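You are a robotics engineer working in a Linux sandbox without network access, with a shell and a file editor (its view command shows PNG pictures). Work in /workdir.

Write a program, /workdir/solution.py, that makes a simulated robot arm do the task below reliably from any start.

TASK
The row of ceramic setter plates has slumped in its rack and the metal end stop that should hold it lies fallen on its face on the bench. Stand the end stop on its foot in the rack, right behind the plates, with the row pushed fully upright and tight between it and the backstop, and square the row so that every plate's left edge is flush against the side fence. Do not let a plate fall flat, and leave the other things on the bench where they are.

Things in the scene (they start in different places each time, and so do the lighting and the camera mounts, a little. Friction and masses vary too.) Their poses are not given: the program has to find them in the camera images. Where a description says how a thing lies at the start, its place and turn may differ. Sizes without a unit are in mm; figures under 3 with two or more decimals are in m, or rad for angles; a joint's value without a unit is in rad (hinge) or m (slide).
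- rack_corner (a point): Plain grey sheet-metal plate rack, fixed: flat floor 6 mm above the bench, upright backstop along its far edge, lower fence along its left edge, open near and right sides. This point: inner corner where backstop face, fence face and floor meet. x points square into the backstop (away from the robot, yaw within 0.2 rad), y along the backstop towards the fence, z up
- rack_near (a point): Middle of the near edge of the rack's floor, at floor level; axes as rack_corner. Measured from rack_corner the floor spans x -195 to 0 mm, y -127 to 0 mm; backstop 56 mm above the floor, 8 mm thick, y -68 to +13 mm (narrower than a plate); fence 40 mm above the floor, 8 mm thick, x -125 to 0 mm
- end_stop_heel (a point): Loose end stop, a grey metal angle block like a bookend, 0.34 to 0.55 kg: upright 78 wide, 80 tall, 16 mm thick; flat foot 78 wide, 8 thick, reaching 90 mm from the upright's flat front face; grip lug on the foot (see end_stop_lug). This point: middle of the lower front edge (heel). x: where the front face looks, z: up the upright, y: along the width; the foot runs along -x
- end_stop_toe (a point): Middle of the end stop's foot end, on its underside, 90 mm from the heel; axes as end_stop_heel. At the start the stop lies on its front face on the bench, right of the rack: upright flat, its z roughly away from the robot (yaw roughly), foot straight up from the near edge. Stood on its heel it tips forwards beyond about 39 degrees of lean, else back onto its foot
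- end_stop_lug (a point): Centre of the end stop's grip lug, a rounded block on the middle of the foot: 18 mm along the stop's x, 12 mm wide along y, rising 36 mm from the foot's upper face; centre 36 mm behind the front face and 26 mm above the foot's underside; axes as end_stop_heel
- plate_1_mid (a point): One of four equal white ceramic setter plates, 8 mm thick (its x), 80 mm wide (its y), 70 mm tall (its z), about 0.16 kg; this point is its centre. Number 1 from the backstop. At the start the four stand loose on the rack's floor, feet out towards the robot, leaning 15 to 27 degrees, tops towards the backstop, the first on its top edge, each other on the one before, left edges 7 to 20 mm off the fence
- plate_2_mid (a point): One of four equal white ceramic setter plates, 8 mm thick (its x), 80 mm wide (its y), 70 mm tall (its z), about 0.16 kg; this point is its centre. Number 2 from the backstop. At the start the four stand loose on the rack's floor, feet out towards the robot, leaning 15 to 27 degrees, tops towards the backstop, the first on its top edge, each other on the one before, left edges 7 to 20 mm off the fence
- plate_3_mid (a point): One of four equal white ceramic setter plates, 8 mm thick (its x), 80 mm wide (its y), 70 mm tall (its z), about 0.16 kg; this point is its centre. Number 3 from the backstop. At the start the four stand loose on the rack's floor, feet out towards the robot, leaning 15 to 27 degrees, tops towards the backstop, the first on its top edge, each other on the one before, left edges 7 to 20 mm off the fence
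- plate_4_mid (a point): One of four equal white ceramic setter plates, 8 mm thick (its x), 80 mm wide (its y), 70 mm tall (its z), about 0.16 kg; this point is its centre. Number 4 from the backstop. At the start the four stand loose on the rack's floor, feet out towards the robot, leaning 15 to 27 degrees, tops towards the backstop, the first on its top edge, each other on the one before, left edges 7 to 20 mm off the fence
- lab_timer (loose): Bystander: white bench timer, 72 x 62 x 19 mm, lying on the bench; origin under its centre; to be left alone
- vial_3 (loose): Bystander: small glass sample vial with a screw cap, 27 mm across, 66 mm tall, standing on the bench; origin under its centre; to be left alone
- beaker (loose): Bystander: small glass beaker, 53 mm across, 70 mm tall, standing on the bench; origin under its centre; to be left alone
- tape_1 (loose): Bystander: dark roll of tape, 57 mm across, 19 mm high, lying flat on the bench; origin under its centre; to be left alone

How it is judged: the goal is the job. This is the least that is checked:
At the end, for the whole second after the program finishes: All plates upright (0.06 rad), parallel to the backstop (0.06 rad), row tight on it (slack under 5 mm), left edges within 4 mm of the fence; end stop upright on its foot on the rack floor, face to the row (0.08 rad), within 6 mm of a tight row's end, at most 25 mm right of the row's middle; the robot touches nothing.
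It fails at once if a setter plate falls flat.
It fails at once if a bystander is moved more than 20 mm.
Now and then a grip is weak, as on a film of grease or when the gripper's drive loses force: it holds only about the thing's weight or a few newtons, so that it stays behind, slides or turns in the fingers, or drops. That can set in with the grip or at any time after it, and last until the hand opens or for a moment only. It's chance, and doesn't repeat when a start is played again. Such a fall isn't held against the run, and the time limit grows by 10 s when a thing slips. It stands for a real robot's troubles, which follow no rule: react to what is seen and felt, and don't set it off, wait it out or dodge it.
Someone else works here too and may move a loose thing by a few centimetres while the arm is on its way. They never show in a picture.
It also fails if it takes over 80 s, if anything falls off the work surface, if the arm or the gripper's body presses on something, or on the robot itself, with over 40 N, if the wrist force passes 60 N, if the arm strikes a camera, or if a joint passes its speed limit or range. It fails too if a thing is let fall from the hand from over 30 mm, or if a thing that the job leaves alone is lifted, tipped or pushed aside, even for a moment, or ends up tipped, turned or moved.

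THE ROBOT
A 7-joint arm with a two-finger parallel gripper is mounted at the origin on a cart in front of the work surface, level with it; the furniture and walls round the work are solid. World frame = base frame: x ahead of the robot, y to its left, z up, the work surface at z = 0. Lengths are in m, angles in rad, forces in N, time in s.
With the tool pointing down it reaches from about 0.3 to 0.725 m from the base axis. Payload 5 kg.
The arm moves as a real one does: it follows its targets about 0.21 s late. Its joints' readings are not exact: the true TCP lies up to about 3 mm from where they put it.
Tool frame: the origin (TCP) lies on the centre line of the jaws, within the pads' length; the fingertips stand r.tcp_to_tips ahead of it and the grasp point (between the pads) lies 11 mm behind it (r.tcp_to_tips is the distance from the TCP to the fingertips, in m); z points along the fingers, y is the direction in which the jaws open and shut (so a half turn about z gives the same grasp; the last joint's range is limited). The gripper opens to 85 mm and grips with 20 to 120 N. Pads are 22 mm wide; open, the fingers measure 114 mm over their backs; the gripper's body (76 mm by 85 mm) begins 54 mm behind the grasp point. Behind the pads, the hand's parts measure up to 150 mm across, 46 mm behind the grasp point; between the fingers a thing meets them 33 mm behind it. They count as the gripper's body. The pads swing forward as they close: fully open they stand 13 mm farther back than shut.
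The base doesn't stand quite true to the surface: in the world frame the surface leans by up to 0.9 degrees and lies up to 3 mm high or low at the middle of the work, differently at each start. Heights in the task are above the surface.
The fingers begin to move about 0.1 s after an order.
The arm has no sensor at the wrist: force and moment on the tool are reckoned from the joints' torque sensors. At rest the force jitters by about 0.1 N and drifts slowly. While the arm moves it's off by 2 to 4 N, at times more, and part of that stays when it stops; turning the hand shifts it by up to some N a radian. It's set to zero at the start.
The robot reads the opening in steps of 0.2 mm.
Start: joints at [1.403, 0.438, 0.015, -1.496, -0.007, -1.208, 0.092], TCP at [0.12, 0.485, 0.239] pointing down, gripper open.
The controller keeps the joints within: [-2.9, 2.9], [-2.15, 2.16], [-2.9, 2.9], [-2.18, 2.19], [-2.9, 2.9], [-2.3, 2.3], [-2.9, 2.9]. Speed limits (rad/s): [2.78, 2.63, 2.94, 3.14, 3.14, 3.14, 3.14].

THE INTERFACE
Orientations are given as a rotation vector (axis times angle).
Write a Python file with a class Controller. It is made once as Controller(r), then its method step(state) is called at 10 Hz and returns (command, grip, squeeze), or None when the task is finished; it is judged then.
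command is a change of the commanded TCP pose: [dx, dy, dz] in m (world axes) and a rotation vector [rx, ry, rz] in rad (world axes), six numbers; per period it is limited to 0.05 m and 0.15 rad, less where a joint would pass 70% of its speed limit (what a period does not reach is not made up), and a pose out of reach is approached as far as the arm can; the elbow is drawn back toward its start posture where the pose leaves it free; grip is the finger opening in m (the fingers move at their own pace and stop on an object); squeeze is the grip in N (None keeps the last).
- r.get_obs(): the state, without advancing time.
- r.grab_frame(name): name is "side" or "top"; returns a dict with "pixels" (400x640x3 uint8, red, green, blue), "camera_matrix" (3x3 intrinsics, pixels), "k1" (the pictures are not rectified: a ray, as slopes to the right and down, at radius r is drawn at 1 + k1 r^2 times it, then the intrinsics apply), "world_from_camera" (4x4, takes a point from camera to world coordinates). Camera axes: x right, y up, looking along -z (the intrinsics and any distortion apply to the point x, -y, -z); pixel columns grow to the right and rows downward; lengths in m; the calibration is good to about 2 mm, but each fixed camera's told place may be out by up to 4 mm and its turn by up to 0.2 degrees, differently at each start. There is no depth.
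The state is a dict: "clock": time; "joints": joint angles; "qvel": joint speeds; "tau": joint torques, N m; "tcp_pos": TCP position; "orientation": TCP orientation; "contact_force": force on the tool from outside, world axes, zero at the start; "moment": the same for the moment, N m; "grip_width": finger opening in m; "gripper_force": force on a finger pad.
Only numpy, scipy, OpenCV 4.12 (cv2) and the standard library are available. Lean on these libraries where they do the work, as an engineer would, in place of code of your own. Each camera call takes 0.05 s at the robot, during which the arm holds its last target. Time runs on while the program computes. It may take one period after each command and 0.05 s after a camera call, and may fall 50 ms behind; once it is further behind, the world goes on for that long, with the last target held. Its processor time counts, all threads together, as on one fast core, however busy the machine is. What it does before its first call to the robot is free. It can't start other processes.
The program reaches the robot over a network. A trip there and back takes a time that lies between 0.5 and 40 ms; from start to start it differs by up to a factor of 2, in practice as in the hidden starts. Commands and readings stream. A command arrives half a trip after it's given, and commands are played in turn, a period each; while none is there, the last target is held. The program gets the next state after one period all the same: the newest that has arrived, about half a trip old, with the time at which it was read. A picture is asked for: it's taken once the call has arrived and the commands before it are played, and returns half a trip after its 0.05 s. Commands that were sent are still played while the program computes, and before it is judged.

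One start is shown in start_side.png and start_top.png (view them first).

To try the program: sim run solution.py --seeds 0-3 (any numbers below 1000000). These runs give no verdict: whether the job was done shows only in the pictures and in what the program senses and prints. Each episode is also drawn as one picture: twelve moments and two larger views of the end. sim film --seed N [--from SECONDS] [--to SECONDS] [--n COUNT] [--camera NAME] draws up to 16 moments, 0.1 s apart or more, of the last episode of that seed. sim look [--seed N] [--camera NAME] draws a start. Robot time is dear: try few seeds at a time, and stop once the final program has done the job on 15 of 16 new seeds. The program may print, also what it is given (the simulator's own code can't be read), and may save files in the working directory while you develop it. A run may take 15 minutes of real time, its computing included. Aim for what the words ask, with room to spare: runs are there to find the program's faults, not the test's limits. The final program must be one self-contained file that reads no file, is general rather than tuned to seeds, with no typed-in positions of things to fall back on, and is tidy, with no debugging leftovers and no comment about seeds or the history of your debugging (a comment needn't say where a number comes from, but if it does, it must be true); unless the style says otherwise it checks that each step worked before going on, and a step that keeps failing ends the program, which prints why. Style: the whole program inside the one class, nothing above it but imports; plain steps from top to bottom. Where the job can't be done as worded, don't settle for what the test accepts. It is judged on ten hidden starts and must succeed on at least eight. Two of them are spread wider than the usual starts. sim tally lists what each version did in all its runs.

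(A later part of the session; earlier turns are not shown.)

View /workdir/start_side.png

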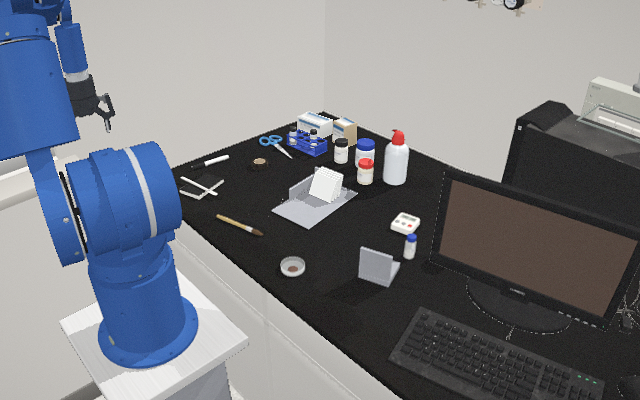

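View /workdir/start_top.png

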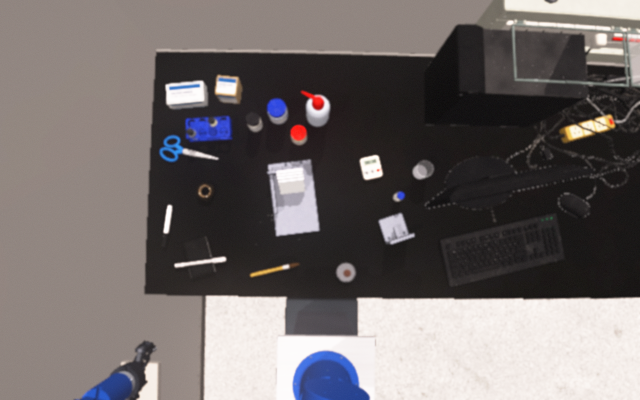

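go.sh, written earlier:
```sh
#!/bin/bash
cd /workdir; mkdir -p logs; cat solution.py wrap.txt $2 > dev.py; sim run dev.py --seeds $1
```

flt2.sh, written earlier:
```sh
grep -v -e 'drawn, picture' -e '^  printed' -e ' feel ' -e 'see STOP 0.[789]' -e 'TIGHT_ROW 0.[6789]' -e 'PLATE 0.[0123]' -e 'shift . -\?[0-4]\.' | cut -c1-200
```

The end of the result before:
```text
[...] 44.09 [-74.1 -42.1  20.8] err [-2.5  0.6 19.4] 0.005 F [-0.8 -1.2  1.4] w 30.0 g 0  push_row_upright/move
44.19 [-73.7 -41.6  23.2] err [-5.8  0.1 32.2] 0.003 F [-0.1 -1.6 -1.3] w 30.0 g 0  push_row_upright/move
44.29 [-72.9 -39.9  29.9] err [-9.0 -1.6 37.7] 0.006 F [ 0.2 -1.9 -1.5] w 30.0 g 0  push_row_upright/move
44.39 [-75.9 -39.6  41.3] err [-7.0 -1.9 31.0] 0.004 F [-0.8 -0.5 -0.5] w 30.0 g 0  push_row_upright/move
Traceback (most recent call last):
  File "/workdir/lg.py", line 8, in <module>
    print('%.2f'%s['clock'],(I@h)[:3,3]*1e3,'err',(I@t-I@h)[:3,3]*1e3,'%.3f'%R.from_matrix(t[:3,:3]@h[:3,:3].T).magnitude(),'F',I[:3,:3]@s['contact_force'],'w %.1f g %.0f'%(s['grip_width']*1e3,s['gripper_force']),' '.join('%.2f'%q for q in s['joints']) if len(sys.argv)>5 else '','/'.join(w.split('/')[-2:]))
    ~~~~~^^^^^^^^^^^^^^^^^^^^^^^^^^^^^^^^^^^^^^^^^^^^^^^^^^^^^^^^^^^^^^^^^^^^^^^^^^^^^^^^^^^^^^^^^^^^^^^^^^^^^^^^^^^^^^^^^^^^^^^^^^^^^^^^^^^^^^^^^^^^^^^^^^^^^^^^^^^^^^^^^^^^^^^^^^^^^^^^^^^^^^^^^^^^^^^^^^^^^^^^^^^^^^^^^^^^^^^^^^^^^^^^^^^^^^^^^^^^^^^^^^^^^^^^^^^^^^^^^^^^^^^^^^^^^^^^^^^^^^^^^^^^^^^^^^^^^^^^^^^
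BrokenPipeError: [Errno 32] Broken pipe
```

```bash
cd /workdir; ./go.sh 100-105 | sh flt2.sh; for s in 26 32; do ./go.sh $s | sh flt2.sh; done
```

```bash
cd /workdir; sed -n 1,420p solution.py
```

```bash
cd /workdir; sed -n '421,$p' solution.py
```

```text
seed 100: ran (50.11 s, 1.07 s of it while the program computed)
  peaks (forces smoothed over 0.04 s; joint_speed as a share of its limit): {'wrist_N': 25.53, 'joint_speed': 0.63}
    logs/0.46186.pkl
     30.9 shift y 7.8
    Done: the row is upright, tight and square, with the end stop behind it.
    maxF 30 at 6.5 gauge_rack/draw_off
    0.46186 q4 -2.00..-1.50 q6 -1.21..-0.34 q7 -2.54..0.71
seed 101: ran (49.94 s, 0.7 s of it while the program computed)
  peaks (forces smoothed over 0.04 s; joint_speed as a share of its limit): {'wrist_N': 24.44, 'joint_speed': 0.62}
    logs/0.44268.pkl
    Done: the row is upright, tight and square, with the end stop behind it.
    maxF 23 at 31.8 install_stop/push_row_upright/move
    0.44268 q4 -2.00..-0.91 q6 -1.21..-0.36 q7 -2.47..0.19
seed 102: ran (49.67 s, 0.9 s of it while the program computed)
  peaks (forces smoothed over 0.04 s; joint_speed as a share of its limit): {'wrist_N': 40.37, 'joint_speed': 0.63}; upsets: ['end_stop was moved 26 mm at 7.4 s']
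    logs/0.48648.pkl
    Done: the row is upright, tight and square, with the end stop behind it.
    maxF 43 at 10.6 install_stop/stand_stop_up/carry/lift/move
    0.48648 q4 -2.01..-0.83 q6 -1.46..-0.37 q7 -2.47..0.34
seed 103: ran (54.98 s, 1.1 s of it while the program computed)
  peaks (forces smoothed over 0.04 s; joint_speed as a share of its limit): {'wrist_N': 19.93, 'joint_speed': 0.63}; upsets: ['end_stop was moved 18 mm at 8.0 s']
    logs/0.45866.pkl
    22.0 s, install_stop: the load slipped from the fingers.
     34.9 shift y -6.8
     53.6   see STOP 0.68 [651.9 192.    6.1] yaw 0.14  rack [-31.1 -39.9   0.1] -0.002
    Done: the row is upright, tight and square, with the end stop behind it.
    maxF 22 at 37.6 install_stop/push_row_upright/move
    0.45866 q4 -1.99..-1.10 q6 -1.25..-0.39 q7 -2.53..0.35
seed 104: ran (61.83 s, 0.75 s of it while the program computed)
  peaks (forces smoothed over 0.04 s; joint_speed as a share of its limit): {'wrist_N': 22.05, 'joint_speed': 0.6}
    logs/0.46725.pkl
    Done: the row is upright, tight and square, with the end stop behind it.
    maxF 23 at 6.4 gauge_rack/draw_off
    0.46725 q4 -2.03..-1.19 q6 -1.21..-0.29 q7 -2.54..2.08
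seed 105: ran (49.29 s, 0.62 s of it while the program computed)
  peaks (forces smoothed over 0.04 s; joint_speed as a share of its limit): {'wrist_N': 19.81, 'joint_speed': 0.63}; upsets: ['end_stop was moved 29 mm at 7.1 s']
    logs/0.47736.pkl
      4.7 shift x -5.5
    Done: the row is upright, tight and square, with the end stop behind it.
    maxF 22 at 36.9 finish_row/square_row/move
    0.47736 q4 -1.97..-1.15 q6 -1.29..-0.30 q7 -2.52..0.48
6 run
seed 26: ran (70.84 s, 0.94 s of it while the program computed)
  peaks (forces smoothed over 0.04 s; joint_speed as a share of its limit): {'wrist_N': 25.74, 'joint_speed': 0.59}
      0.1   see FLAT_PLATE 0.63 [538.3 -12.7   6. ] yaw 0.10  rack [-105.4  -45.9    0. ] 0.023
    logs/0.46585.pkl
     16.1   see FLAT_PLATE 0.86 [478.5 -57.6   2.7] yaw -0.03  rack [-173.   -85.7   -0. ] -0.112
    Done: the row is upright, tight and square, with the end stop behind it.
    maxF 25 at 23.2 raise_flat_plate/lean_plate_on_row/lift/move
    0.46585 q4 -2.01..-0.69 q6 -1.95..0.06 q7 -2.54..0.18
1 run
seed 32: ran (68.85 s, 0.88 s of it while the program computed)
  peaks (forces smoothed over 0.04 s; joint_speed as a share of its limit): {'wrist_N': 33.76, 'joint_speed': 0.62}
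      0.1   see FLAT_PLATE 0.84 [599.5  67.9   6. ] yaw -0.07  rack [-104.8  -58.6    0. ] 0.006
    logs/0.46574.pkl
     14.2   see FLAT_PLATE 0.89 [530.4  45.2   6.5] yaw -0.06  rack [-170.7  -86.4   -0. ] 0.013
     27.5   see FLAT_PLATE 0.41 [575.4  81.1   6.5] yaw -0.19  rack [-128.5  -47.3   -0. ] -0.117
    Done: the row is upright, tight and square, with the end stop behind it.
    maxF 36 at 26.0 raise_flat_plate/lean_plate_on_row/set_jaws/wait
    0.46574 q4 -1.98..-0.65 q6 -1.87..0.21 q7 -2.49..0.44
1 run
```

```text
import itertools

import cv2
import numpy as np
from scipy.ndimage import distance_transform_edt, map_coordinates
from scipy.optimize import least_squares
from scipy.spatial.transform import Rotation


class Controller:
    """Stands the end stop behind the setter plates, pushes the row upright and squares it.

    Things are found by fitting their edges to the pictures; the last millimetres are found by
    touch. The job is a generator (see run) that yields one command per period. Poses are 4x4
    matrices. The hand's frame lies between the shut fingertips: z up the tool, y along the jaws.
    """

    class Setback(Exception):
        """A step did not work."""

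    # Shapes: boxes (low corner, high corner) in each thing's own frame.
    RACK = np.array([[[-195, -127, -1], [40, 14, 0]],
                     [[0, -68, 0], [8, 13, 56]],
                     [[-125, 0, 0], [0, 8, 40]]]) / 1000
    SLUMPED_ROW = np.array([[[-62, -100, 0], [10, -5, 72]]]) / 1000
    TIGHT_ROW = np.array([[[-32, -80, 0], [0, 0, 70]]]) / 1000
    FLAT_PLATE = np.array([[[-35, -40, 0], [35, 40, 8]]]) / 1000
    STOP = np.array([[[-16, -39, 0], [0, 39, 80]],
                     [[-90, -39, 0], [-16, 39, 8]],
                     [[-45, -6, 8], [-27, 6, 44]]]) / 1000

    PERIOD = 0.1
    LAST_LOOK = 75.0                # later than this the checks by touch have to do
    CELL = 0.003                    # grid of the bench map
    SHOULDER = np.array([0, 0, 0.331])
    WRIST = np.array([0, 0, 0.359])  # in the hand's frame
    REACH = 0.74                    # shoulder to wrist, with the elbow still bent
    KEEP_OUT = np.array([0.575, -0.303])  # beyond this and to its right stands the monitor
    HOVER = 0.095
    EDGE_FIRST = np.radians(3)      # a load that lands on an edge turns in the fingers, softly
    LIGHT_GRIP = 20                 # the lug slides in it before the wrist is overloaded
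    LUG_OPENING = 0.045
    LUG_TILT = np.radians(8)        # leans the hand away from the wall beside the lug
    PUSH_TILT = np.radians(16)      # lets the fingertips lead when they push
    RELEASE_LEAN = np.radians(18)   # from here the stop settles back onto its foot
    PLATE_LEAN = np.radians(14)     # steep enough not to slide on a slippery floor

    def __init__(self, r):
        self.r = r
        self.state = r.get_obs()
        self.tcp_in_hand = self.pose(z=r.tcp_to_tips) @ np.diag([1.0, -1, -1, 1])
        self.home = self.target = self.hand()
        self.opening, self.squeeze = 0.085, self.LIGHT_GRIP
        self.held_width = None
        self.forces = []
        self.camera_shift = {"top": np.zeros(3), "side": np.zeros(3)}
        self.rack_mask = {"top": False, "side": False}
        x, y = np.mgrid[0.25:0.82:self.CELL, -0.45:0.45:self.CELL]
        self.cells = np.dstack([x, y, np.full_like(x, 0.01)])
        self.clutter = np.zeros(x.shape, bool)
        self.rack = self.stop = self.flat_plate = None
        self.bench = 0.0
        self.job = self.run()

    def step(self, state):
        self.state = state
        self.forces.append(state["contact_force"])
        return next(self.job, None)

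    # ----------------------------------------------------------------- the job

    def run(self):
        try:
            yield from self.attempt(3, self.survey)
            yield from self.attempt(3, self.search_for_stop)
            self.flat_plate = self.find_flat_plate()
            yield from self.attempt(2, self.gauge_rack)
            if self.flat_plate is not None:
                yield from self.attempt(3, self.raise_flat_plate)
            yield from self.attempt(5, self.install_stop)
            yield from self.attempt(3, self.finish_row)
            print("Done: the row is upright, tight and square, with the end stop behind it.")
        except self.Setback as reason:
            print(f"Giving up: {reason}.")

    def attempt(self, tries, action):
        """Do a step; after a setback let go, rise clear and try it again."""
        for remaining in reversed(range(tries)):
            try:
                return (yield from action())
            except self.Setback as reason:
                print(f"{self.state['clock']:.1f} s, {action.__name__}: {reason}.")
                yield from self.let_go()
                if not remaining:
                    raise

    def let_go(self):
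        """Set down what is still held, and lift the hand above the work."""
        width, self.held_width, self.squeeze = self.held_width, None, self.LIGHT_GRIP
        yield from self.wait(3)
        if width and self.state["grip_width"] > width / 2:
            yield from self.move(self.target @ self.pose(pitch=-self.EDGE_FIRST), turn=0.2)
            yield from self.feel([0, 0, -1], self.hand()[2, 3] - self.bench, speed=0.006, jolt=3.5)
        if self.opening == 0:
            yield from self.set_jaws(min(self.state["grip_width"] + 0.03, 0.085))
        here = self.hand()
        clear = here @ self.pose(z=max(0.12 - here[2, 3], 0))
        yield from self.move(clear)
        yield from self.move(self.pose(*clear[:2, 3], max(clear[2, 3], 0.125), self.yaw_of(here)))

    def park(self):
        """Take the arm, and its shadow, out of the cameras' way."""
        yield from self.move(self.home)

    def survey(self):
        """Find the rack and bring the two cameras into agreement on it."""
        yield from self.wait(1)
        top, side = self.look()
        guesses = [self.pose(*middle, 0.006, yaw) @ self.pose(0.078, 0.057)
                   for middle in self.blobs(top, 0.02, 0.06) for yaw in np.arange(-0.4, 0.41, 0.04)]
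        share, seen = self.locate([top], self.RACK, guesses, 0.03)
        if share < 0.6:
            raise self.Setback("the top camera does not show the rack")
        rack = self.pose(*seen[:2, 3], 0.006, self.yaw_of(seen))
        share, seen = self.locate([side], self.RACK, [rack], 0.033, [(self.SLUMPED_ROW, rack)])
        if share < 0.5:
            raise self.Setback("the side camera does not show the rack")

        # The side camera says nothing about depth; left and right, the two cameras count alike.
        sight = self.unit(rack[:3, 3] - side["pose"][:3, 3])
        across = self.unit(np.cross(sight, [0, 0, 1]))
        gap = seen[:3, 3] - rack[:3, 3]
        gap -= sight * (gap @ sight)
        half = across * (gap @ across) / 2
        self.camera_shift["top"] += half
        self.camera_shift["side"] += half - gap
        self.rack = self.pose(*half) @ rack
        self.rack_mask = {view["name"]: self.rack_edges(view) for view in self.look()}

    def gauge_rack(self):
        """Touch the end of the fence, to learn how far away the rack really is."""
        self.opening = 0.006
        yield from self.move(self.pushing(-0.145, 0.004, 0.11))
        yield from self.move(self.pushing(-0.137, 0.004, 0.028))
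        touched = yield from self.touch(self.rack[:3, 0], 0.03, "the end of the fence", speed=0.008)
        self.shift_rack(0, self.tip_in_rack(touched)[0] + 0.125)
        yield from self.draw_off(-self.rack[:3, 0], 0.007)
        yield from self.move(self.pushing(-0.135, -0.01, 0.06))

    def install_stop(self):
        """Bring the end stop, however it rests, into the rack and push the row upright with it."""
        yield from self.hover_over_stop()
        if self.is_cramped():
            yield from self.bring_stop_into_the_open()
            yield from self.hover_over_stop()
        if self.is_lying(self.stop):
            yield from self.stand_stop_up()
            yield from self.hover_over_stop()
            if self.is_lying(self.stop):
                raise self.Setback("the end stop still lies on its face")
        held = yield from self.grip_stop()
        yield from self.set_stop_in_rack(held)
        yield from self.push_row_upright(held)

    def finish_row(self):
        yield from self.square_row()
        yield from self.tighten_row()
        if self.state["clock"] < self.LAST_LOOK:
            yield from self.inspect_row()

    # ------------------------------------------------------------ the end stop

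    @staticmethod
    def is_lying(stop):
        return stop[2, 2] < 0.5

    def footprint(self, stop):
        """Level frame under the middle of the resting stop."""
        middle = self.apply(stop, [0, 0, 0.04] if self.is_lying(stop) else [-0.045, 0, 0])
        return self.pose(*middle, self.yaw_of(stop))

    def lug_grip(self):
        if self.is_lying(self.stop):
            return self.stop @ self.pose(-0.0255, 0, 0.031, pitch=self.LUG_TILT - np.pi / 2)
        return self.stop @ self.pose(-0.038, 0, 0.019, pitch=-self.LUG_TILT)

    def is_cramped(self):
        """Whether the hand's right knuckle or its body would leave the free space on the way to the lug."""
        centres = self.apply(self.lug_grip(), [[0, -0.055, 0.195], [0, 0, 0.235]])[:, :2]
        room = np.linalg.norm(np.maximum((self.KEEP_OUT - centres) * [1, -1], 0), axis=1)
        return self.is_lying(self.stop) and (room < [0.033, 0.048]).any()

    def stop_grip(self, back=0.0):
        """Hand pose on the lug, or on the raised edge of the foot where the hand must be narrow."""
        if self.is_cramped():
            on_foot = self.footprint(self.stop) @ self.pose(-0.036, 0, 0.067, -np.pi / 2, -self.PUSH_TILT)
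            return on_foot @ self.pose(z=0.6 * back)
        return self.lug_grip() @ self.pose(z=back)

    def hover_over_stop(self):
        """Go above the stop and look again, until it is where it was expected."""
        yield from self.move(self.pose(z=max(0.11 - self.target[2, 3], 0)) @ self.target)
        self.opening = self.LUG_OPENING
        for _ in range(4):
            hover = self.stop_grip(self.HOVER)
            if not self.near_rack(self.stop):
                yield from self.move(hover)
            if self.near_rack(self.stop) or not self.find_stop_again():
                yield from self.search_for_stop()
                break
            if self.distance(hover, self.stop_grip(self.HOVER)) < 0.015:
                break
        yield from self.move(self.stop_grip(self.HOVER))

    def grip_stop(self):
        """Go down and grip; returns the stop's pose in the hand."""
        grip = self.stop_grip()
        yield from self.move(grip, speed=0.1)
        yield from self.settle(0.003)
        yield from self.grasp(0.008 if self.is_cramped() else 0.012, rise=0.003)
        return np.linalg.inv(grip) @ self.stop

    def bring_stop_into_the_open(self):
        held = yield from self.grip_stop()
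        spot = self.free_spot()
        yield from self.carry(held, spot, 0.016)
        self.stop = spot @ self.pose(-0.04, pitch=np.pi / 2)
        yield from self.let_go()

    def check_hold(self, held):
        """See that the lifted stop has come along unturned; it shows well only against the bench."""
        yield from self.wait(4)
        stop = self.hand() @ held
        if not self.near_rack(stop):
            share, seen = self.locate(self.look(), self.STOP, [stop], 0.009, slack=1.5)
            if share < 0.6 or self.distance(self.footprint(stop), self.footprint(seen)) > 0.012:
                raise self.Setback("the end stop has shifted in the fingers")

    def stand_stop_up(self):
        """Take the lying stop to a free spot, roll it onto its heel and let it down on its foot."""
        held = yield from self.grip_stop()
        spot = self.free_spot()
        yield from self.carry(held, spot, 0.024)
        yield from self.move(spot @ self.pose(0.045, 0, 0.009, pitch=self.RELEASE_LEAN), held, turn=0.7)
        yield from self.touch([0, 0, -1], 0.03, "the bench under the stop's heel", speed=0.008)

        # The upright leans on the fingertips and follows them as they draw back.
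        yield from self.set_jaws(0.03)
        yield from self.move(self.pose(*(-0.016 * spot[:3, 0])) @ self.target, speed=0.035)
        yield from self.move(self.pose(*(spot[:3, :3] @ [-0.02, 0, 0.08])) @ self.target)
        self.stop = spot @ self.pose(0.045)

    def set_stop_in_rack(self, held):
        """Put the stop on the rack's floor behind the plates."""
        if self.on_rack(self.footprint(self.stop)[:3, 3]):
            yield from self.lift(0.014)
        else:
            yield from self.carry(held, self.rack_entry(), 0.022)
        self.stop = self.rack @ self.pose(-0.084, -0.051)
        yield from self.move(self.stop @ self.pose(z=0.013, pitch=-self.EDGE_FIRST), held, speed=0.025, turn=0.5)
        touched = yield from self.touch([0, 0, -1], 0.028, "the rack's floor", speed=0.005, jolt=3.5)
        self.stop = touched @ held
        if self.in_rack(self.stop)[2] > 0.014:
            raise self.Setback("the end stop met the floor too soon")
        yield from self.move(self.pose(z=0.001) @ touched)
        self.held_width = None  # it is as good as set down

    def push_row_upright(self, held):
        """Just off the floor, push the plates' feet in, find the fence, and go on until the row is solid."""
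        yield from self.move(self.pose(*0.039 * self.rack[:3, 0]) @ self.target, speed=0.03, limit=30)
        touched = yield from self.touch(self.rack[:3, 1], 0.034, "the fence", force=7, speed=0.01)
        self.shift_rack(1, self.in_rack(touched @ held)[1] + 0.039)
        yield from self.draw_off(-self.rack[:3, 1], 0.0025)
        yield from self.wait(1)
        touched = yield from self.touch(self.rack[:3, 0], 0.036, "the row", force=14)
        self.stop = touched @ held
        if abs(self.in_rack(self.stop)[0] + 0.032) > 0.012:
            raise self.Setback("the row is not as long as four upright plates")
        yield from self.move(self.pose(z=-0.0015) @ self.target)
        yield from self.set_jaws(0.03)
        yield from self.move(self.target @ self.pose(z=0.05))

    # ----------------------------------------------------------------- the row

    def pushing(self, x, y, z, yaw=0.0, tilt=PUSH_TILT, roll=0.0):
        """Hand pose that puts the fingertips' leading edge at a point of the rack."""
        lean = self.pose(pitch=roll) @ self.pose(yaw=yaw, pitch=-tilt)
        return self.rack @ self.pose(x, y, z) @ lean @ self.pose(*-self.fingertip(np.eye(4)))

    def square_row(self):
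        """Push the plates' right edges, two at a time, until their left edges meet the fence."""
        def beside(x, y, z=0.026):
            return self.pushing(x, y, z, np.pi / 2, tilt=np.radians(27), roll=-0.15)

        half_turned = self.pushing(-0.06, -0.125, 0.08, yaw=1.0, tilt=np.radians(24))
        yield from self.move(half_turned)
        self.opening = 0.003
        for x in (-0.025, -0.007):
            yield from self.move(beside(x, -0.114))
            yield from self.move(beside(x, -0.084), speed=0.035)
            touched = yield from self.touch(self.rack[:3, 1], 0.02, "the plates' edges", force=12)
            gap = -0.08 - self.tip_in_rack(touched)[1]
            yield from self.move(beside(x, -0.114))
            if not -0.006 < gap < 0.001:
                raise self.Setback("the plates did not come flush with the fence")
        yield from self.move(half_turned)

    def tighten_row(self):
        """Press the stop home with a fingertip either side of its lug, and withdraw."""
        self.opening = 0.04
        yield from self.move(self.pushing(-0.066, -0.04, 0.075))
        yield from self.move(self.pushing(-0.057, -0.04, 0.027))
        yield from self.move(self.pushing(-0.053, -0.04, 0.027), speed=0.012)
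        touched = yield from self.touch(self.rack[:3, 0], 0.02, "the end stop's back", force=8, speed=0.004)
        excess = self.tip_in_rack(touched)[0] + 0.048
        yield from self.move(self.pose(*(-0.008 * self.rack[:3, 0])) @ self.target)
        yield from self.move(self.pushing(-0.08, -0.04, 0.15))
        if abs(excess) > 0.004:
            raise self.Setback("the end stop is not at the end of a tight row")

    def inspect_row(self):
        yield from self.park()
        views = self.look(mask_rack=False)
        share, stop = self.locate(views, self.STOP, [self.rack @ self.pose(-0.032, -0.04)], 0.003)
        if share < 0.4:
            raise self.Setback("the end stop is not seen standing behind the row")
        share, _ = self.locate(views, self.TIGHT_ROW, [self.rack], 0.003, [(self.STOP, stop)])
        if share < 0.4:
            raise self.Setback("the row is not seen standing square")

    # --------------------------------------------------- a plate that lies flat

    def find_flat_plate(self, places=((-0.1, -0.06), (-0.165, -0.08)), reach=0.036, needed=0.48):
        """Pose, in the rack's frame, of a plate lying on its floor, or None."""
        guesses = [self.rack @ self.pose(x, y, 0, yaw) for x, y in places for yaw in np.arange(-0.4, 0.41, 0.08)]
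        share, plate = self.locate(self.look(), self.FLAT_PLATE, guesses, reach)
        return np.linalg.inv(self.rack) @ plate if share > needed else None

    def raise_flat_plate(self):
        """Lean a plate that lies flat in front of the row against the others."""
        if self.flat_plate is None:
            yield from self.park()
            self.flat_plate = self.find_flat_plate()
            if self.flat_plate is None:
                return
        plate, self.flat_plate = self.rack @ self.flat_plate, None
        if self.in_rack(plate)[0] > -0.16:
            plate = yield from self.rake_plate_clear(plate)
        held = yield from self.grip_flat_plate(plate)
        yield from self.lean_plate_on_row(held)
        if self.find_flat_plate(needed=0.62) is not None:  # the arm's shadow has edges too
            raise self.Setback("a plate still lies flat")

    def rake_plate_clear(self, plate):
        """Hook the plate's far edge and draw it away from the row and the fence, to make room for the hand."""
        def hook(x, y, z):
            return self.rack @ self.pose(x, y, z, pitch=-self.PUSH_TILT) @ self.pose(0.011, 0, -0.002)

        x, y, _ = self.in_rack(plate)
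        side = min(y + 0.012, -0.05)
        clear_x, clear_y = -0.174, -0.09
        beyond = min(x + 0.042, -0.059)
        yield from self.move(hook(-0.12, side, 0.06))
        self.opening = 0.036
        yield from self.move(hook(beyond - 0.012, side, 0.02))

        # Easing the feet of the row in a little opens a gap for the fingertips.
        yield from self.move(hook(beyond + 0.004, side, 0.016), speed=0.03)
        yield from self.move(hook(beyond, side, 0.007))
        touched = yield from self.touch([0, 0, -1], 0.024, "the floor beyond the flat plate", speed=0.005)
        self.shift_rack(2, touched[2, 3] - hook(0, 0, 0)[2, 3])

        # No pause here: the shoulder must keep turning the same way, or the fingertips dip.
        yield from self.draw_off([0, 0, 1], 0.0035)
        yield from self.move(hook(clear_x + 0.036, side + clear_y - y, 0.0035), speed=0.035)
        yield from self.move(hook(clear_x + 0.042, side + clear_y - y, 0.04))
        yield from self.wait(2)
        plate = self.find_flat_plate([(clear_x, clear_y)], 0.018)
        if plate is None:
            raise self.Setback("the flat plate did not come along")
        return self.rack @ plate

    def grip_flat_plate(self, plate):
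        """Grip the plate across its width, the hand leaning far out; returns its pose in the hand."""
        self.opening = 0.085
        for tilt in np.radians(np.arange(45, 24, -1)):
            grip = self.pose(0.008, 0, 0, pitch=tilt) @ self.pose(*-self.fingertip(np.eye(4)))
            if np.linalg.norm(self.apply(plate @ grip, self.WRIST) - self.SHOULDER) < self.REACH:
                break

        # The jaws are only 5 mm wider than the plate, so the right finger dips and nudges it into line.
        def dipped(y, z):
            roll = np.eye(4)
            roll[:3, :3] = Rotation.from_euler("x", 0.13).as_matrix()
            return plate @ self.pose(0, y - 0.04, z) @ roll @ self.pose(y=0.0425) @ grip

        yield from self.move(dipped(-0.009, 0.025), turn=0.7)
        yield from self.move(dipped(-0.009, 0.004), speed=0.04)
        yield from self.move(dipped(0.01, 0.003), speed=0.02)
        yield from self.settle()
        level = plate @ self.pose(y=0.01)
        yield from self.move(dipped(0.007, 0.008))
        yield from self.move(level @ self.pose(z=0.012) @ grip, turn=0.3)
        yield from self.settle()
        touched = yield from self.feel([0, 0, -1], 0.01, speed=0.007)
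        if touched is not None:
            if self.fingertip(touched)[2] > plate[2, 3] + 0.004:
                self.shift_rack(1, 0.003)  # the nudge fell short
                raise self.Setback("a finger landed on the flat plate")
            yield from self.draw_off([0, 0, 1], 0.0015)
        yield from self.settle()
        yield from self.grasp(0.08)
        return np.linalg.inv(self.pose(z=0.002) @ grip)

    def lean_plate_on_row(self, held):
        """Lift the plate's far edge, stand it on its near one and move it up to the row."""
        def leaning(gap, z):
            foot = -0.056 * np.tan(self.PLATE_LEAN) - 0.024 / np.cos(self.PLATE_LEAN)
            return self.rack @ self.pose(foot - gap, -0.058, z, pitch=self.PLATE_LEAN - np.pi / 2)
```

```text
        edge = held @ self.pose(-0.035)
        yield from self.lift(0.014, squeeze=60)
        yield from self.move(leaning(0.016, 0.013), edge, turn=0.55)
        yield from self.settle(0.002)
        yield from self.move(leaning(0.001, 0.008), edge, speed=0.025)
        yield from self.touch([0, 0, -1], 0.022, "the floor under the plate", force=5, speed=0.007)
        yield from self.set_jaws(0.085)
        yield from self.move(self.target @ self.pose(z=0.04), speed=0.07)
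        yield from self.move(self.pushing(-0.1, -0.08, 0.13), turn=0.6)

    # --------------------------------------------------------- room on the bench

    def in_rack(self, T):
        return (np.linalg.inv(self.rack) @ T)[:3, 3]

    def tip_in_rack(self, hand):
        return self.fingertip(np.linalg.inv(self.rack) @ hand)

    def shift_rack(self, axis, amount):
        """Correct the rack's place along one of its axes by what was felt; all else that was seen follows."""
        shift = self.rack[:3, axis] * amount
        self.rack = self.pose(*shift) @ self.rack
        self.stop = self.pose(*shift) @ self.stop
        self.bench += shift[2]
        for name in self.camera_shift:
            self.camera_shift[name] += shift

    def on_rack(self, points, boxes=RACK[:1]):
        """Whether points lie over boxes of the rack; by default over its base."""
        p = self.apply(np.linalg.inv(self.rack), points)[..., None, :2]
        return ((p > boxes[:, 0, :2]) & (p < boxes[:, 1, :2])).all(-1).any(-1)

    def near_rack(self, stop):
        return self.on_rack(self.footprint(stop)[:3, 3], self.RACK[:1] + [[-0.03], [0.03]])

    def clearance(self, blocked, points):
        """Distance from each point to the nearest blocked cell of the bench map."""
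        index = np.moveaxis((points - self.cells[0, 0, :2]) / self.CELL, -1, 0)
        return map_coordinates(distance_transform_edt(~blocked) * self.CELL, index, order=1)

    def rack_entry(self):
        """A footprint on the rack's floor, well clear of the plates and the fence."""
        return self.rack @ self.pose(-0.14, -0.078)

    def free_spot(self):
        """A footprint on the way to the rack with room to stand the stop up.

        The hand is laid over with its wrist 0.29 m behind the footprint. The yaw puts the wrist 0.44 m
        from the base: within the elbow's range, and well short of the back of the bench.
        """
        wish = 0.8 * self.footprint(self.stop)[:2, 3] + 0.2 * self.rack_entry()[:2, 3]
        radius, bearing = np.mgrid[0.46:0.545:0.01, -0.5:0.01:0.02].reshape(2, -1)
        spots = radius[:, None] * np.c_[np.cos(bearing), np.sin(bearing)]
        yaw = bearing + np.arccos((radius ** 2 + 0.29 ** 2 - 0.44 ** 2) / (2 * 0.29 * radius))
        under_hand = spots - np.linspace(0, 0.12, 4)[:, None, None] * np.c_[np.cos(yaw), np.sin(yaw)]
        room = self.clearance(self.clutter | self.on_rack(self.cells), under_hand).min(0)
        best = np.argmax(np.minimum(room, 0.11) - 0.1 * np.linalg.norm(spots - wish, axis=1))
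        if room[best] < 0.062:
            raise self.Setback("there is no room on the bench to stand the end stop up")
        return self.pose(*spots[best], self.bench, yaw[best])

    def carry(self, held, goal, height):
        """Carry the stop to a height above a footprint: low and round the clutter, or else over it."""
        start = self.footprint(self.target @ held)
        middle = np.linalg.inv(self.target) @ start
        a, b = start[:2, 3], goal[:2, 3]
        bends = np.mgrid[-0.2:0.21:0.02, -0.08:0.09:0.02].reshape(2, -1).T
        t = np.linspace(0, 1, 30)[:, None, None]
        blocked = self.clutter | self.on_rack(self.cells, np.vstack([self.RACK[1:], self.SLUMPED_ROW]))
        room = self.clearance(blocked, a + t * (b - a) + 4 * t * (1 - t) * bends)
        best = np.argmax(room.min(0) + np.minimum(room, 0.1).mean(0) - 0.05 * np.linalg.norm(bends, axis=1))
        try:
            yield from self.lift(max(goal[2, 3] - start[2, 3], 0) + height)
            yield from self.check_hold(held)
            if room[:, best].min() > 0.064:
                yield from self.move(self.pose(z=height) @ goal, middle, speed=0.18, bend=bends[best])
            else:
                yield from self.move(self.pose(z=0.09) @ start, middle, speed=0.1)
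                yield from self.move(self.pose(z=0.09) @ goal, middle, speed=0.18)
                yield from self.move(self.pose(z=height) @ goal, middle, speed=0.08)
        finally:
            self.stop = self.hand() @ held

    # ------------------------------------------------------------------ motion

    def hand(self):
        tcp = self.pose(*self.state["tcp_pos"])
        tcp[:3, :3] = Rotation.from_rotvec(self.state["orientation"]).as_matrix()
        return tcp @ np.linalg.inv(self.tcp_in_hand)

    def hand_shape(self):
        """Boxes round the pads, the links, the knuckles and the body."""
        half = self.state["grip_width"] / 2
        return np.array([[[-x, -y, low], [x, y, high]] for x, y, low, high in (
            (0.014, half + 0.014, -0.003, 0.036), (0.021, half + 0.034, 0.036, 0.056),
            (0.022, 0.072, 0.056, 0.12), (0.045, 0.045, 0.07, 0.36))])

    def fingertip(self, hand):
        """Middle of the fingertips' front edge; the pads draw back as the jaws open."""
        return self.apply(hand, [0.011, 0, 0.013 * (self.opening / 0.085) ** 2.3])

    def command(self, hand):
        """One period's command, which takes the hand's target as far towards a pose as is allowed."""
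        if self.held_width and self.state["grip_width"] < self.held_width - 0.004:
            raise self.Setback("the load slipped from the fingers")
        tcp = self.target @ self.tcp_in_hand
        change = np.concatenate(self.difference(tcp, hand @ self.tcp_in_hand))
        change /= max(1, np.linalg.norm(change[:3]) / 0.049, np.linalg.norm(change[3:]) / 0.149)
        tcp[:3, 3] += change[:3]
        tcp[:3, :3] = Rotation.from_rotvec(change[3:]).as_matrix() @ tcp[:3, :3]
        self.target = tcp @ np.linalg.inv(self.tcp_in_hand)
        return change, self.opening, self.squeeze

    def wait(self, periods):
        for _ in range(periods):
            yield self.command(self.target)

    @staticmethod
    def ease(periods):
        return (1 - np.cos(np.pi * np.arange(1, periods + 1) / max(periods, 1))) / 2

    def move(self, goal, held=np.eye(4), speed=0.3, turn=0.88, bend=(0, 0), limit=15):
        """Move the hand, or a frame held in it, smoothly to a pose; bend bows the path sideways."""
        start = self.target @ held
        shift, rotation = self.difference(start, goal)
        length = np.linalg.norm(shift) + np.linalg.norm(bend)
        swing = np.linalg.norm(self.apply(goal @ np.linalg.inv(held), self.WRIST) - self.apply(self.target, self.WRIST))
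        duration = max(length / speed, 2.2 * np.sqrt(length), np.linalg.norm(rotation) / turn, swing / 0.3)
        limit = max(limit, np.linalg.norm(self.strain()) + 10)
        for t in self.ease(int(np.ceil(duration / self.PERIOD - 0.01))):
            yield from self.guard(limit)
            T = self.pose(*(start[:3, 3] + t * shift + 4 * t * (1 - t) * np.r_[bend, 0]))
            T[:3, :3] = Rotation.from_rotvec(t * rotation).as_matrix() @ start[:3, :3]
            yield self.command(T @ np.linalg.inv(held))

    def strain(self):
        """Force on the hand beyond its slowly drifting reading."""
        return self.forces[-1] - np.median(self.forces[-30:], 0)

    def guard(self, limit):
        """Give way to a force that was not expected."""
        if np.linalg.norm(self.strain()) > limit:
            away = self.pose(*0.008 * self.unit(self.strain())) @ self.hand()
            while not np.allclose(self.target, away):
                yield self.command(away)
            raise self.Setback("the hand met something on its way")

    def settle(self, tolerance=0.0012):
        """Wait for the arm to reach its target, and make up for any motion the controller cut short."""
        goal = self.target
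        for _ in range(8):
            yield from self.guard(15)
            yield self.command(goal)
            gap, angle = np.linalg.norm(self.difference(self.hand(), goal), axis=1)
            if gap < tolerance and angle < 0.012:
                return
        if gap > 0.004 or angle > 0.012:
            yield from self.guard(6)
            self.target = self.hand()
            yield from self.move(goal, speed=0.05)
            yield from self.wait(4)

    def feel(self, direction, distance, force=6, speed=0.012, jolt=np.inf):
        """Creep along until the resistance reaches force, or rises suddenly by jolt.

        Returns the hand's pose there, or None if nothing is met.
        """
        direction = np.array(direction, float)
        yield from self.wait(2)
        free = np.median(self.forces[-5:], 0)
        for _ in range(int(distance / (speed * self.PERIOD)) + 1):
            yield self.command(self.pose(*direction * speed * self.PERIOD) @ self.target)
            lately = np.median(self.forces[-10:-3], 0)
            if (free - self.forces[-1]) @ direction > force or (lately - self.forces[-1]) @ direction > jolt:
                touched = self.hand()
                lead = (self.target[:3, 3] - touched[:3, 3]) @ direction
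                yield self.command(self.pose(*-direction * lead) @ self.target)
                return self.target
        return None

    def touch(self, direction, distance, what, **how):
        touched = yield from self.feel(direction, distance, **how)
        if touched is None:
            raise self.Setback(f"no contact with {what}")
        return touched

    def draw_off(self, direction, gap):
        """Leave a contact by a small gap. The joints stick, so pull farther until the hand moves."""
        contact, direction = self.target, np.array(direction, float)
        for extra in (0.004, 0.004, 0.004, 0.005, 0.007, 0.009):
            yield self.command(self.pose(*direction * (gap + extra)) @ contact)
            if (self.hand()[:3, 3] - contact[:3, 3]) @ direction > 0.0004 or self.strain() @ direction < 3:
                break
        yield self.command(self.pose(*direction * gap) @ contact)

    def set_jaws(self, opening):
        self.opening, self.held_width = opening, None
        yield from self.wait(2)
        for _ in range(10):
            before = self.state["grip_width"]
            yield from self.wait(1)
            if abs(self.state["grip_width"] - before) < 0.0005:
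                return

    def grasp(self, width, rise=0.0):
        """Close lightly while easing upwards, because closing pads press the load into its support."""
        self.opening, self.squeeze = 0.0, self.LIGHT_GRIP
        yield self.command(self.pose(z=rise) @ self.target)
        yield from self.set_jaws(0.0)
        if abs(self.state["grip_width"] - width) > 0.003:
            raise self.Setback("the jaws did not close on what they should")
        self.held_width = self.state["grip_width"]

    def lift(self, height, squeeze=LIGHT_GRIP):
        """Raise the load; a harder squeeze sets in only once it is free."""
        yield from self.move(self.pose(z=height) @ self.target, limit=50)
        self.squeeze = squeeze

    # --------------------------------------------------------- finding the stop

    def resting_poses(self, middles, yaws):
        """The stop on its face and on its foot, over each of some places and at each yaw."""
        rests = self.pose(-0.04, pitch=np.pi / 2), self.pose(0.045)
        return [self.pose(x, y, self.rack[2, 3] if self.on_rack([x, y, 0]) else self.bench, yaw) @ rest
                for x, y in middles for yaw in yaws for rest in rests]

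    def accept_stop(self, views, stop):
        """Note the stop's pose, and mark every other bright thing in sight as clutter."""
        self.stop, top = stop, views[0]
        other = self.bright(top) & (self.sample(top["arm"], self.project(top, self.cells)) == 0)
        margin = np.array([[-0.012], [0.012]])
        for shape, T in ((self.STOP, stop), (self.RACK, self.rack), (self.hand_shape(), self.hand())):
            other[other] = self.face_seen(top, shape + margin, T, self.cells[other]) < 0
        self.clutter |= cv2.morphologyEx(other.astype(np.uint8), cv2.MORPH_OPEN, np.ones((5, 5))) > 0

    def search_for_stop(self):
        """With a clear view, try every bright patch of about the stop's size, and then its last known place."""
        yield from self.park()
        views = self.look()
        patches = [middle for middle in self.blobs(views[0], 0.0045, 0.018)
                   if self.stop is None or self.clearance(self.clutter, middle[None])[0] > 0]
        guesses = self.resting_poses(patches, np.arange(-1.8, 1.81, 0.12))
        share, stop = self.locate(views, self.STOP, guesses, 0.024, play=0.02)
        if share > 0.56:
            self.bench = stop[2, 3]
        elif self.stop is not None:
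            share, stop = self.look_around_stop(views, 0.09, 0.96)
        if share < 0.56:
            raise self.Setback("the end stop is nowhere to be seen")
        self.accept_stop(views, stop)

    def look_around_stop(self, views, reach, swing):
        """Search round the stop's last known place and yaw."""
        last = self.footprint(self.stop)
        yaws = self.yaw_of(last) + np.arange(-swing, swing + 0.01, 0.12)
        return self.locate(views, self.STOP, self.resting_poses([last[:2, 3]], yaws), reach)

    def find_stop_again(self):
        """Look for the stop where it should be, and then farther round that place. Returns whether it is there."""
        views = self.look()
        for reach, swing, needed in ((0.015, 0.24, 0.68), (0.066, 0.72, 0.6)):
            share, stop = self.look_around_stop(views, reach, swing)
            if share > needed:
                self.accept_stop(views, stop)
                return True
        return False

    # ------------------------------------------------------------------ vision

    def look(self, mask_rack=True):
        """Take a picture with each camera. Its blind parts: the arm, glare and the rack's own edges."""
        views = []
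        for name in ("top", "side"):
            view = dict(self.r.grab_frame(name), name=name)
            view["pose"] = self.pose(*self.camera_shift[name]) @ view["world_from_camera"]
            rgb = view["pixels"].astype(np.float32)
            view["grey"] = cv2.cvtColor(rgb, cv2.COLOR_RGB2GRAY)
            view["slope"] = cv2.merge([cv2.Sobel(view["grey"], -1, *d, scale=1 / 8) for d in ((1, 0), (0, 1))])
            blue = (rgb[..., 2] > 1.6 * rgb[..., 0] + 20).astype(np.uint8)
            blue = cv2.morphologyEx(blue, cv2.MORPH_OPEN, np.ones((11, 11)))
            blue = cv2.morphologyEx(blue, cv2.MORPH_CLOSE, np.ones((15, 15)))
            view["arm"] = cv2.dilate(blue, np.ones((7, 7))) > 0
            burnt_out = cv2.erode(view["grey"], np.ones((7, 7))) > 244
            view["blind"] = np.float32(view["arm"] | burnt_out | (self.rack_mask[name] & mask_rack))
            views.append(view)
        return views

    def project(self, view, points):
        p = (points - view["pose"][:3, 3]) @ view["pose"][:3, :3] * [1, -1, -1]
        ray = p[..., :2] / p[..., 2:]
        ray = ray * (1 + view["k1"] * (ray ** 2).sum(-1, keepdims=True))
        return ray @ view["camera_matrix"][:2, :2].T + view["camera_matrix"][:2, 2]

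    @staticmethod
    def sample(image, pixels):
        """Values of an image at a two-dimensional array of pixel positions."""
        return cv2.remap(image.astype(np.float32, copy=False), pixels.astype(np.float32), None, cv2.INTER_LINEAR)

    def face_seen(self, view, shape, T, points):
        """Axis of the shape's face that the sight line through each point meets first, or -1."""
        eye = (view["pose"][:3, 3] - T[:3, 3]) @ T[:3, :3]
        rays = (points - view["pose"][:3, 3]) @ T[:3, :3]
        low, high = (shape - eye).transpose(1, 2, 0)[..., None] / rays.T[:, None]
        enter, leave = np.minimum(low, high), np.maximum(low, high).min(0)
        depth = np.where(enter.max(0) < leave, enter.max(0), np.inf)
        axis = enter[:, depth.argmin(0), np.arange(len(points))].argmax(0)
        return np.where(np.isfinite(depth.min(0)), axis, -1)

    @staticmethod
    def wireframe(shape):
        """Points along all edges of a shape, and the edges' directions."""
        points, directions = [], []
        for box, axis, i, j in itertools.product(shape, range(3), range(2), range(2)):
            for along in np.arange(box[0, axis] + 0.005, box[1, axis] - 0.004, 0.007):
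                points.append(np.roll([along, box[i, axis - 2], box[j, axis - 1]], axis))
                directions.append(np.eye(3)[axis])
        return np.array(points), np.array(directions)

    def visible_edges(self, view, shape, wire, T, screens, hidden="blind"):
        """World points on the edges a camera should show, their normals in the picture, and
        whether they are on the outline. Inner edges vanish in shadow, so they count for less."""
        points, along = self.apply(T, wire[0]), wire[1] @ T[:3, :3].T
        across = np.cross(points - view["pose"][:3, 3], along)
        across *= 0.0005 / np.linalg.norm(across, axis=1, keepdims=True)
        a, b = self.face_seen(view, shape, T, np.vstack([points + across, points - across])).reshape(2, -1)
        unseen = [-1]
        if shape is self.STOP and self.on_rack(self.footprint(T)[:3, 3]):
            unseen.append(abs(T[2, :3]).argmax())  # its level faces look like the rack's floor
        keep, outline = a != b, np.isin(a, unseen) != np.isin(b, unseen)
        if view["name"] == "top":  # too blurred for inner edges, and it sees upright ones end on
            keep &= outline & (abs(along[:, 2]) < 0.7)
        points, along, outline = points[keep], along[keep], outline[keep]
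        pixels = self.project(view, points)
        keep = map_coordinates(view[hidden], pixels.T[::-1], order=0) == 0
        for screen in screens:
            keep &= self.face_seen(view, *screen, points) < 0
        normals = (self.project(view, points + 0.001 * along) - pixels)[:, ::-1] * [1, -1]
        return points[keep], (normals / np.linalg.norm(normals, axis=1, keepdims=True))[keep], outline[keep]

    def edge_strength(self, slopes, pixels, normals):
        """Brightness slope across an expected edge, less the slope along it."""
        slope = self.sample(slopes, pixels)
        nx, ny = normals.T
        return abs(slope[..., 0] * nx + slope[..., 1] * ny) - abs(slope[..., 0] * ny - slope[..., 1] * nx)

    def refine(self, views, shape, wire, T, screens, play, slack):
        """Fit place and yaw to the nearest picture edges. Returns the share of edges met, and the pose."""
        steps = np.linspace(-3, 3, 13)
        height, share = T[2, 3], 0.0
        for _ in range(3):
            matches, weights, expected = [], [], 3
            for view in views:
                points, normals, outline = self.visible_edges(view, shape, wire, T, screens)
                if len(points) < 12:
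                    continue
                pixels = self.project(view, points)
                g = self.edge_strength(view["slope"], pixels + steps[:, None, None] * normals, normals)
                before, mid, after = g[:-4], g[2:-2], g[4:]
                peak = (mid >= np.max([before, g[1:-3], g[3:-1], after], 0)) & (mid > 2.5)
                offset = steps[2:-2, None] + (after - before) / np.maximum(4 * mid - 2 * before - 2 * after, 1e-6)
                offset = offset[np.where(peak, abs(offset), np.inf).argmin(0), np.arange(len(points))]
                found = peak.any(0)
                matches.append((view, points[found], normals[found], (pixels + offset[:, None] * normals)[found]))
                weight = np.where(outline, 1, 0.3)
                weights.append(weight[found])
                expected += weight.sum()
            if sum(len(match[1]) for match in matches) < 12:
                return 0.0, T
            to_origin = self.pose(*-T[:3, 3])

            def misfit(change):
                move = self.pose(*(T[:3, 3] + change[:3]), change[3]) @ to_origin
                gaps = [((self.project(v, self.apply(move, p)) - e) * n).sum(1) for v, p, n, e in matches]
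                return np.concatenate(gaps + [np.full(25, (T[2, 3] + change[2] - height) / play)])

            fit = least_squares(misfit, np.zeros(4), loss="cauchy", f_scale=0.5, x_scale=[1, 1, 1, 20], max_nfev=5)
            T = self.pose(*(T[:3, 3] + fit.x[:3]), fit.x[3]) @ to_origin @ T
            share = (abs(fit.fun[:-25]) < slack) @ np.concatenate(weights) / expected
        return share, T

    def locate(self, views, shape, guesses, reach, screens=(), play=0.002, slack=0.8):
        """Slide each guessed pose over the bench by up to reach and refine the most promising ones.

        screens are (shape, pose) pairs that may hide edges; play is how freely the height may
        change; slack is how many pixels an edge may be off and still count as met.
        """
        wire = self.wireframe(shape)
        screens = [*screens, (self.hand_shape(), self.hand())]
        line = np.arange(-reach, reach + 1e-6, 0.003)
        shifts = np.array(list(itertools.product(line, line)))
        ranked = []
        for T in guesses:
            votes, count = np.zeros(len(shifts)), np.full(len(shifts), 15.0)
            for view in views:
                points, normals, outline = self.visible_edges(view, shape, wire, T, screens, hidden="arm")
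                if len(points) < 12:
                    continue
                pixels = self.project(view, points + 0.01 * np.eye(3, k=-1)[:, None])
                moved = np.float32(pixels[0] + np.tensordot(shifts / 0.01, pixels[1:] - pixels[0], 1))
                g = np.maximum(self.edge_strength(view["slope"], moved, normals), 0)
                weight = np.float32(np.where(outline, 1, 0.3)) * (1 - self.sample(view["blind"], moved))
                votes += (weight * g / (g + 7)).sum(1)
                count += weight.sum(1)
            votes /= count
            ranked.append((votes.max(), self.pose(*shifts[votes.argmax()]) @ T))
        ranked.sort(key=lambda entry: -entry[0])
        fits = [self.refine(views, shape, wire, T, screens, play, slack) for _, T in ranked[:6]]
        return max(fits, key=lambda fit: fit[0], default=(0.0, None))

    def rack_edges(self, view):
        """Mask of the pixels taken up by the rack's edges and by the row."""
        mask = np.zeros(view["grey"].shape, np.uint8)
        points = self.visible_edges(view, self.RACK, self.wireframe(self.RACK), self.rack, [])[0]
        for pixel in self.project(view, points).round().astype(int).tolist():
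            cv2.circle(mask, pixel, 2, 1, -1)
        row = self.project(view, self.apply(self.rack, self.wireframe(self.SLUMPED_ROW)[0]))
        return cv2.fillConvexPoly(mask, cv2.convexHull(row.round().astype(np.int32)), 1) > 0

    def bright(self, top, contrast=45):
        """Cells of the bench map where the top camera shows something lighter than the bench."""
        grey = self.sample(top["pixels"].max(2), self.project(top, self.cells))
        mask = (grey > np.median(grey) + contrast).astype(np.uint8)
        mask = cv2.morphologyEx(mask, cv2.MORPH_CLOSE, np.ones((3, 3)))
        return cv2.morphologyEx(mask, cv2.MORPH_OPEN, np.ones((5, 5))) > 0

    def blobs(self, top, least, most):
        """Middles of the bright patches whose area lies in a range."""
        found = []
        for contrast in (45, 95):
            _, _, stats, middles = cv2.connectedComponentsWithStats(self.bright(top, contrast).astype(np.uint8))
            area = stats[:, cv2.CC_STAT_AREA] * self.CELL ** 2
            for middle in self.cells[0, 0, :2] + middles[(least < area) & (area < most), ::-1] * self.CELL:
                if all(np.linalg.norm(middle - other) > 0.01 for other in found):
                    found.append(middle)
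        return found

    # ---------------------------------------------------------------- geometry

    @staticmethod
    def pose(x=0.0, y=0.0, z=0.0, yaw=0.0, pitch=0.0):
        """4x4 pose; a positive pitch tips the x axis down."""
        T = np.eye(4)
        T[:3, :3] = Rotation.from_euler("ZY", [yaw, pitch]).as_matrix()
        T[:3, 3] = x, y, z
        return T

    @staticmethod
    def apply(T, points):
        return np.asarray(points) @ T[:3, :3].T + T[:3, 3]

    @staticmethod
    def yaw_of(T):
        return np.arctan2(-T[0, 1], T[1, 1])

    @staticmethod
    def unit(vector):
        return vector / np.linalg.norm(vector)

    @staticmethod
    def distance(a, b):
        return np.linalg.norm(b[:3, 3] - a[:3, 3])

    @staticmethod
    def difference(a, b):
        """Shift and rotation vector from one pose to another, in world axes."""
        return b[:3, 3] - a[:3, 3], Rotation.from_matrix(b[:3, :3] @ a[:3, :3].T).as_rotvec()
```

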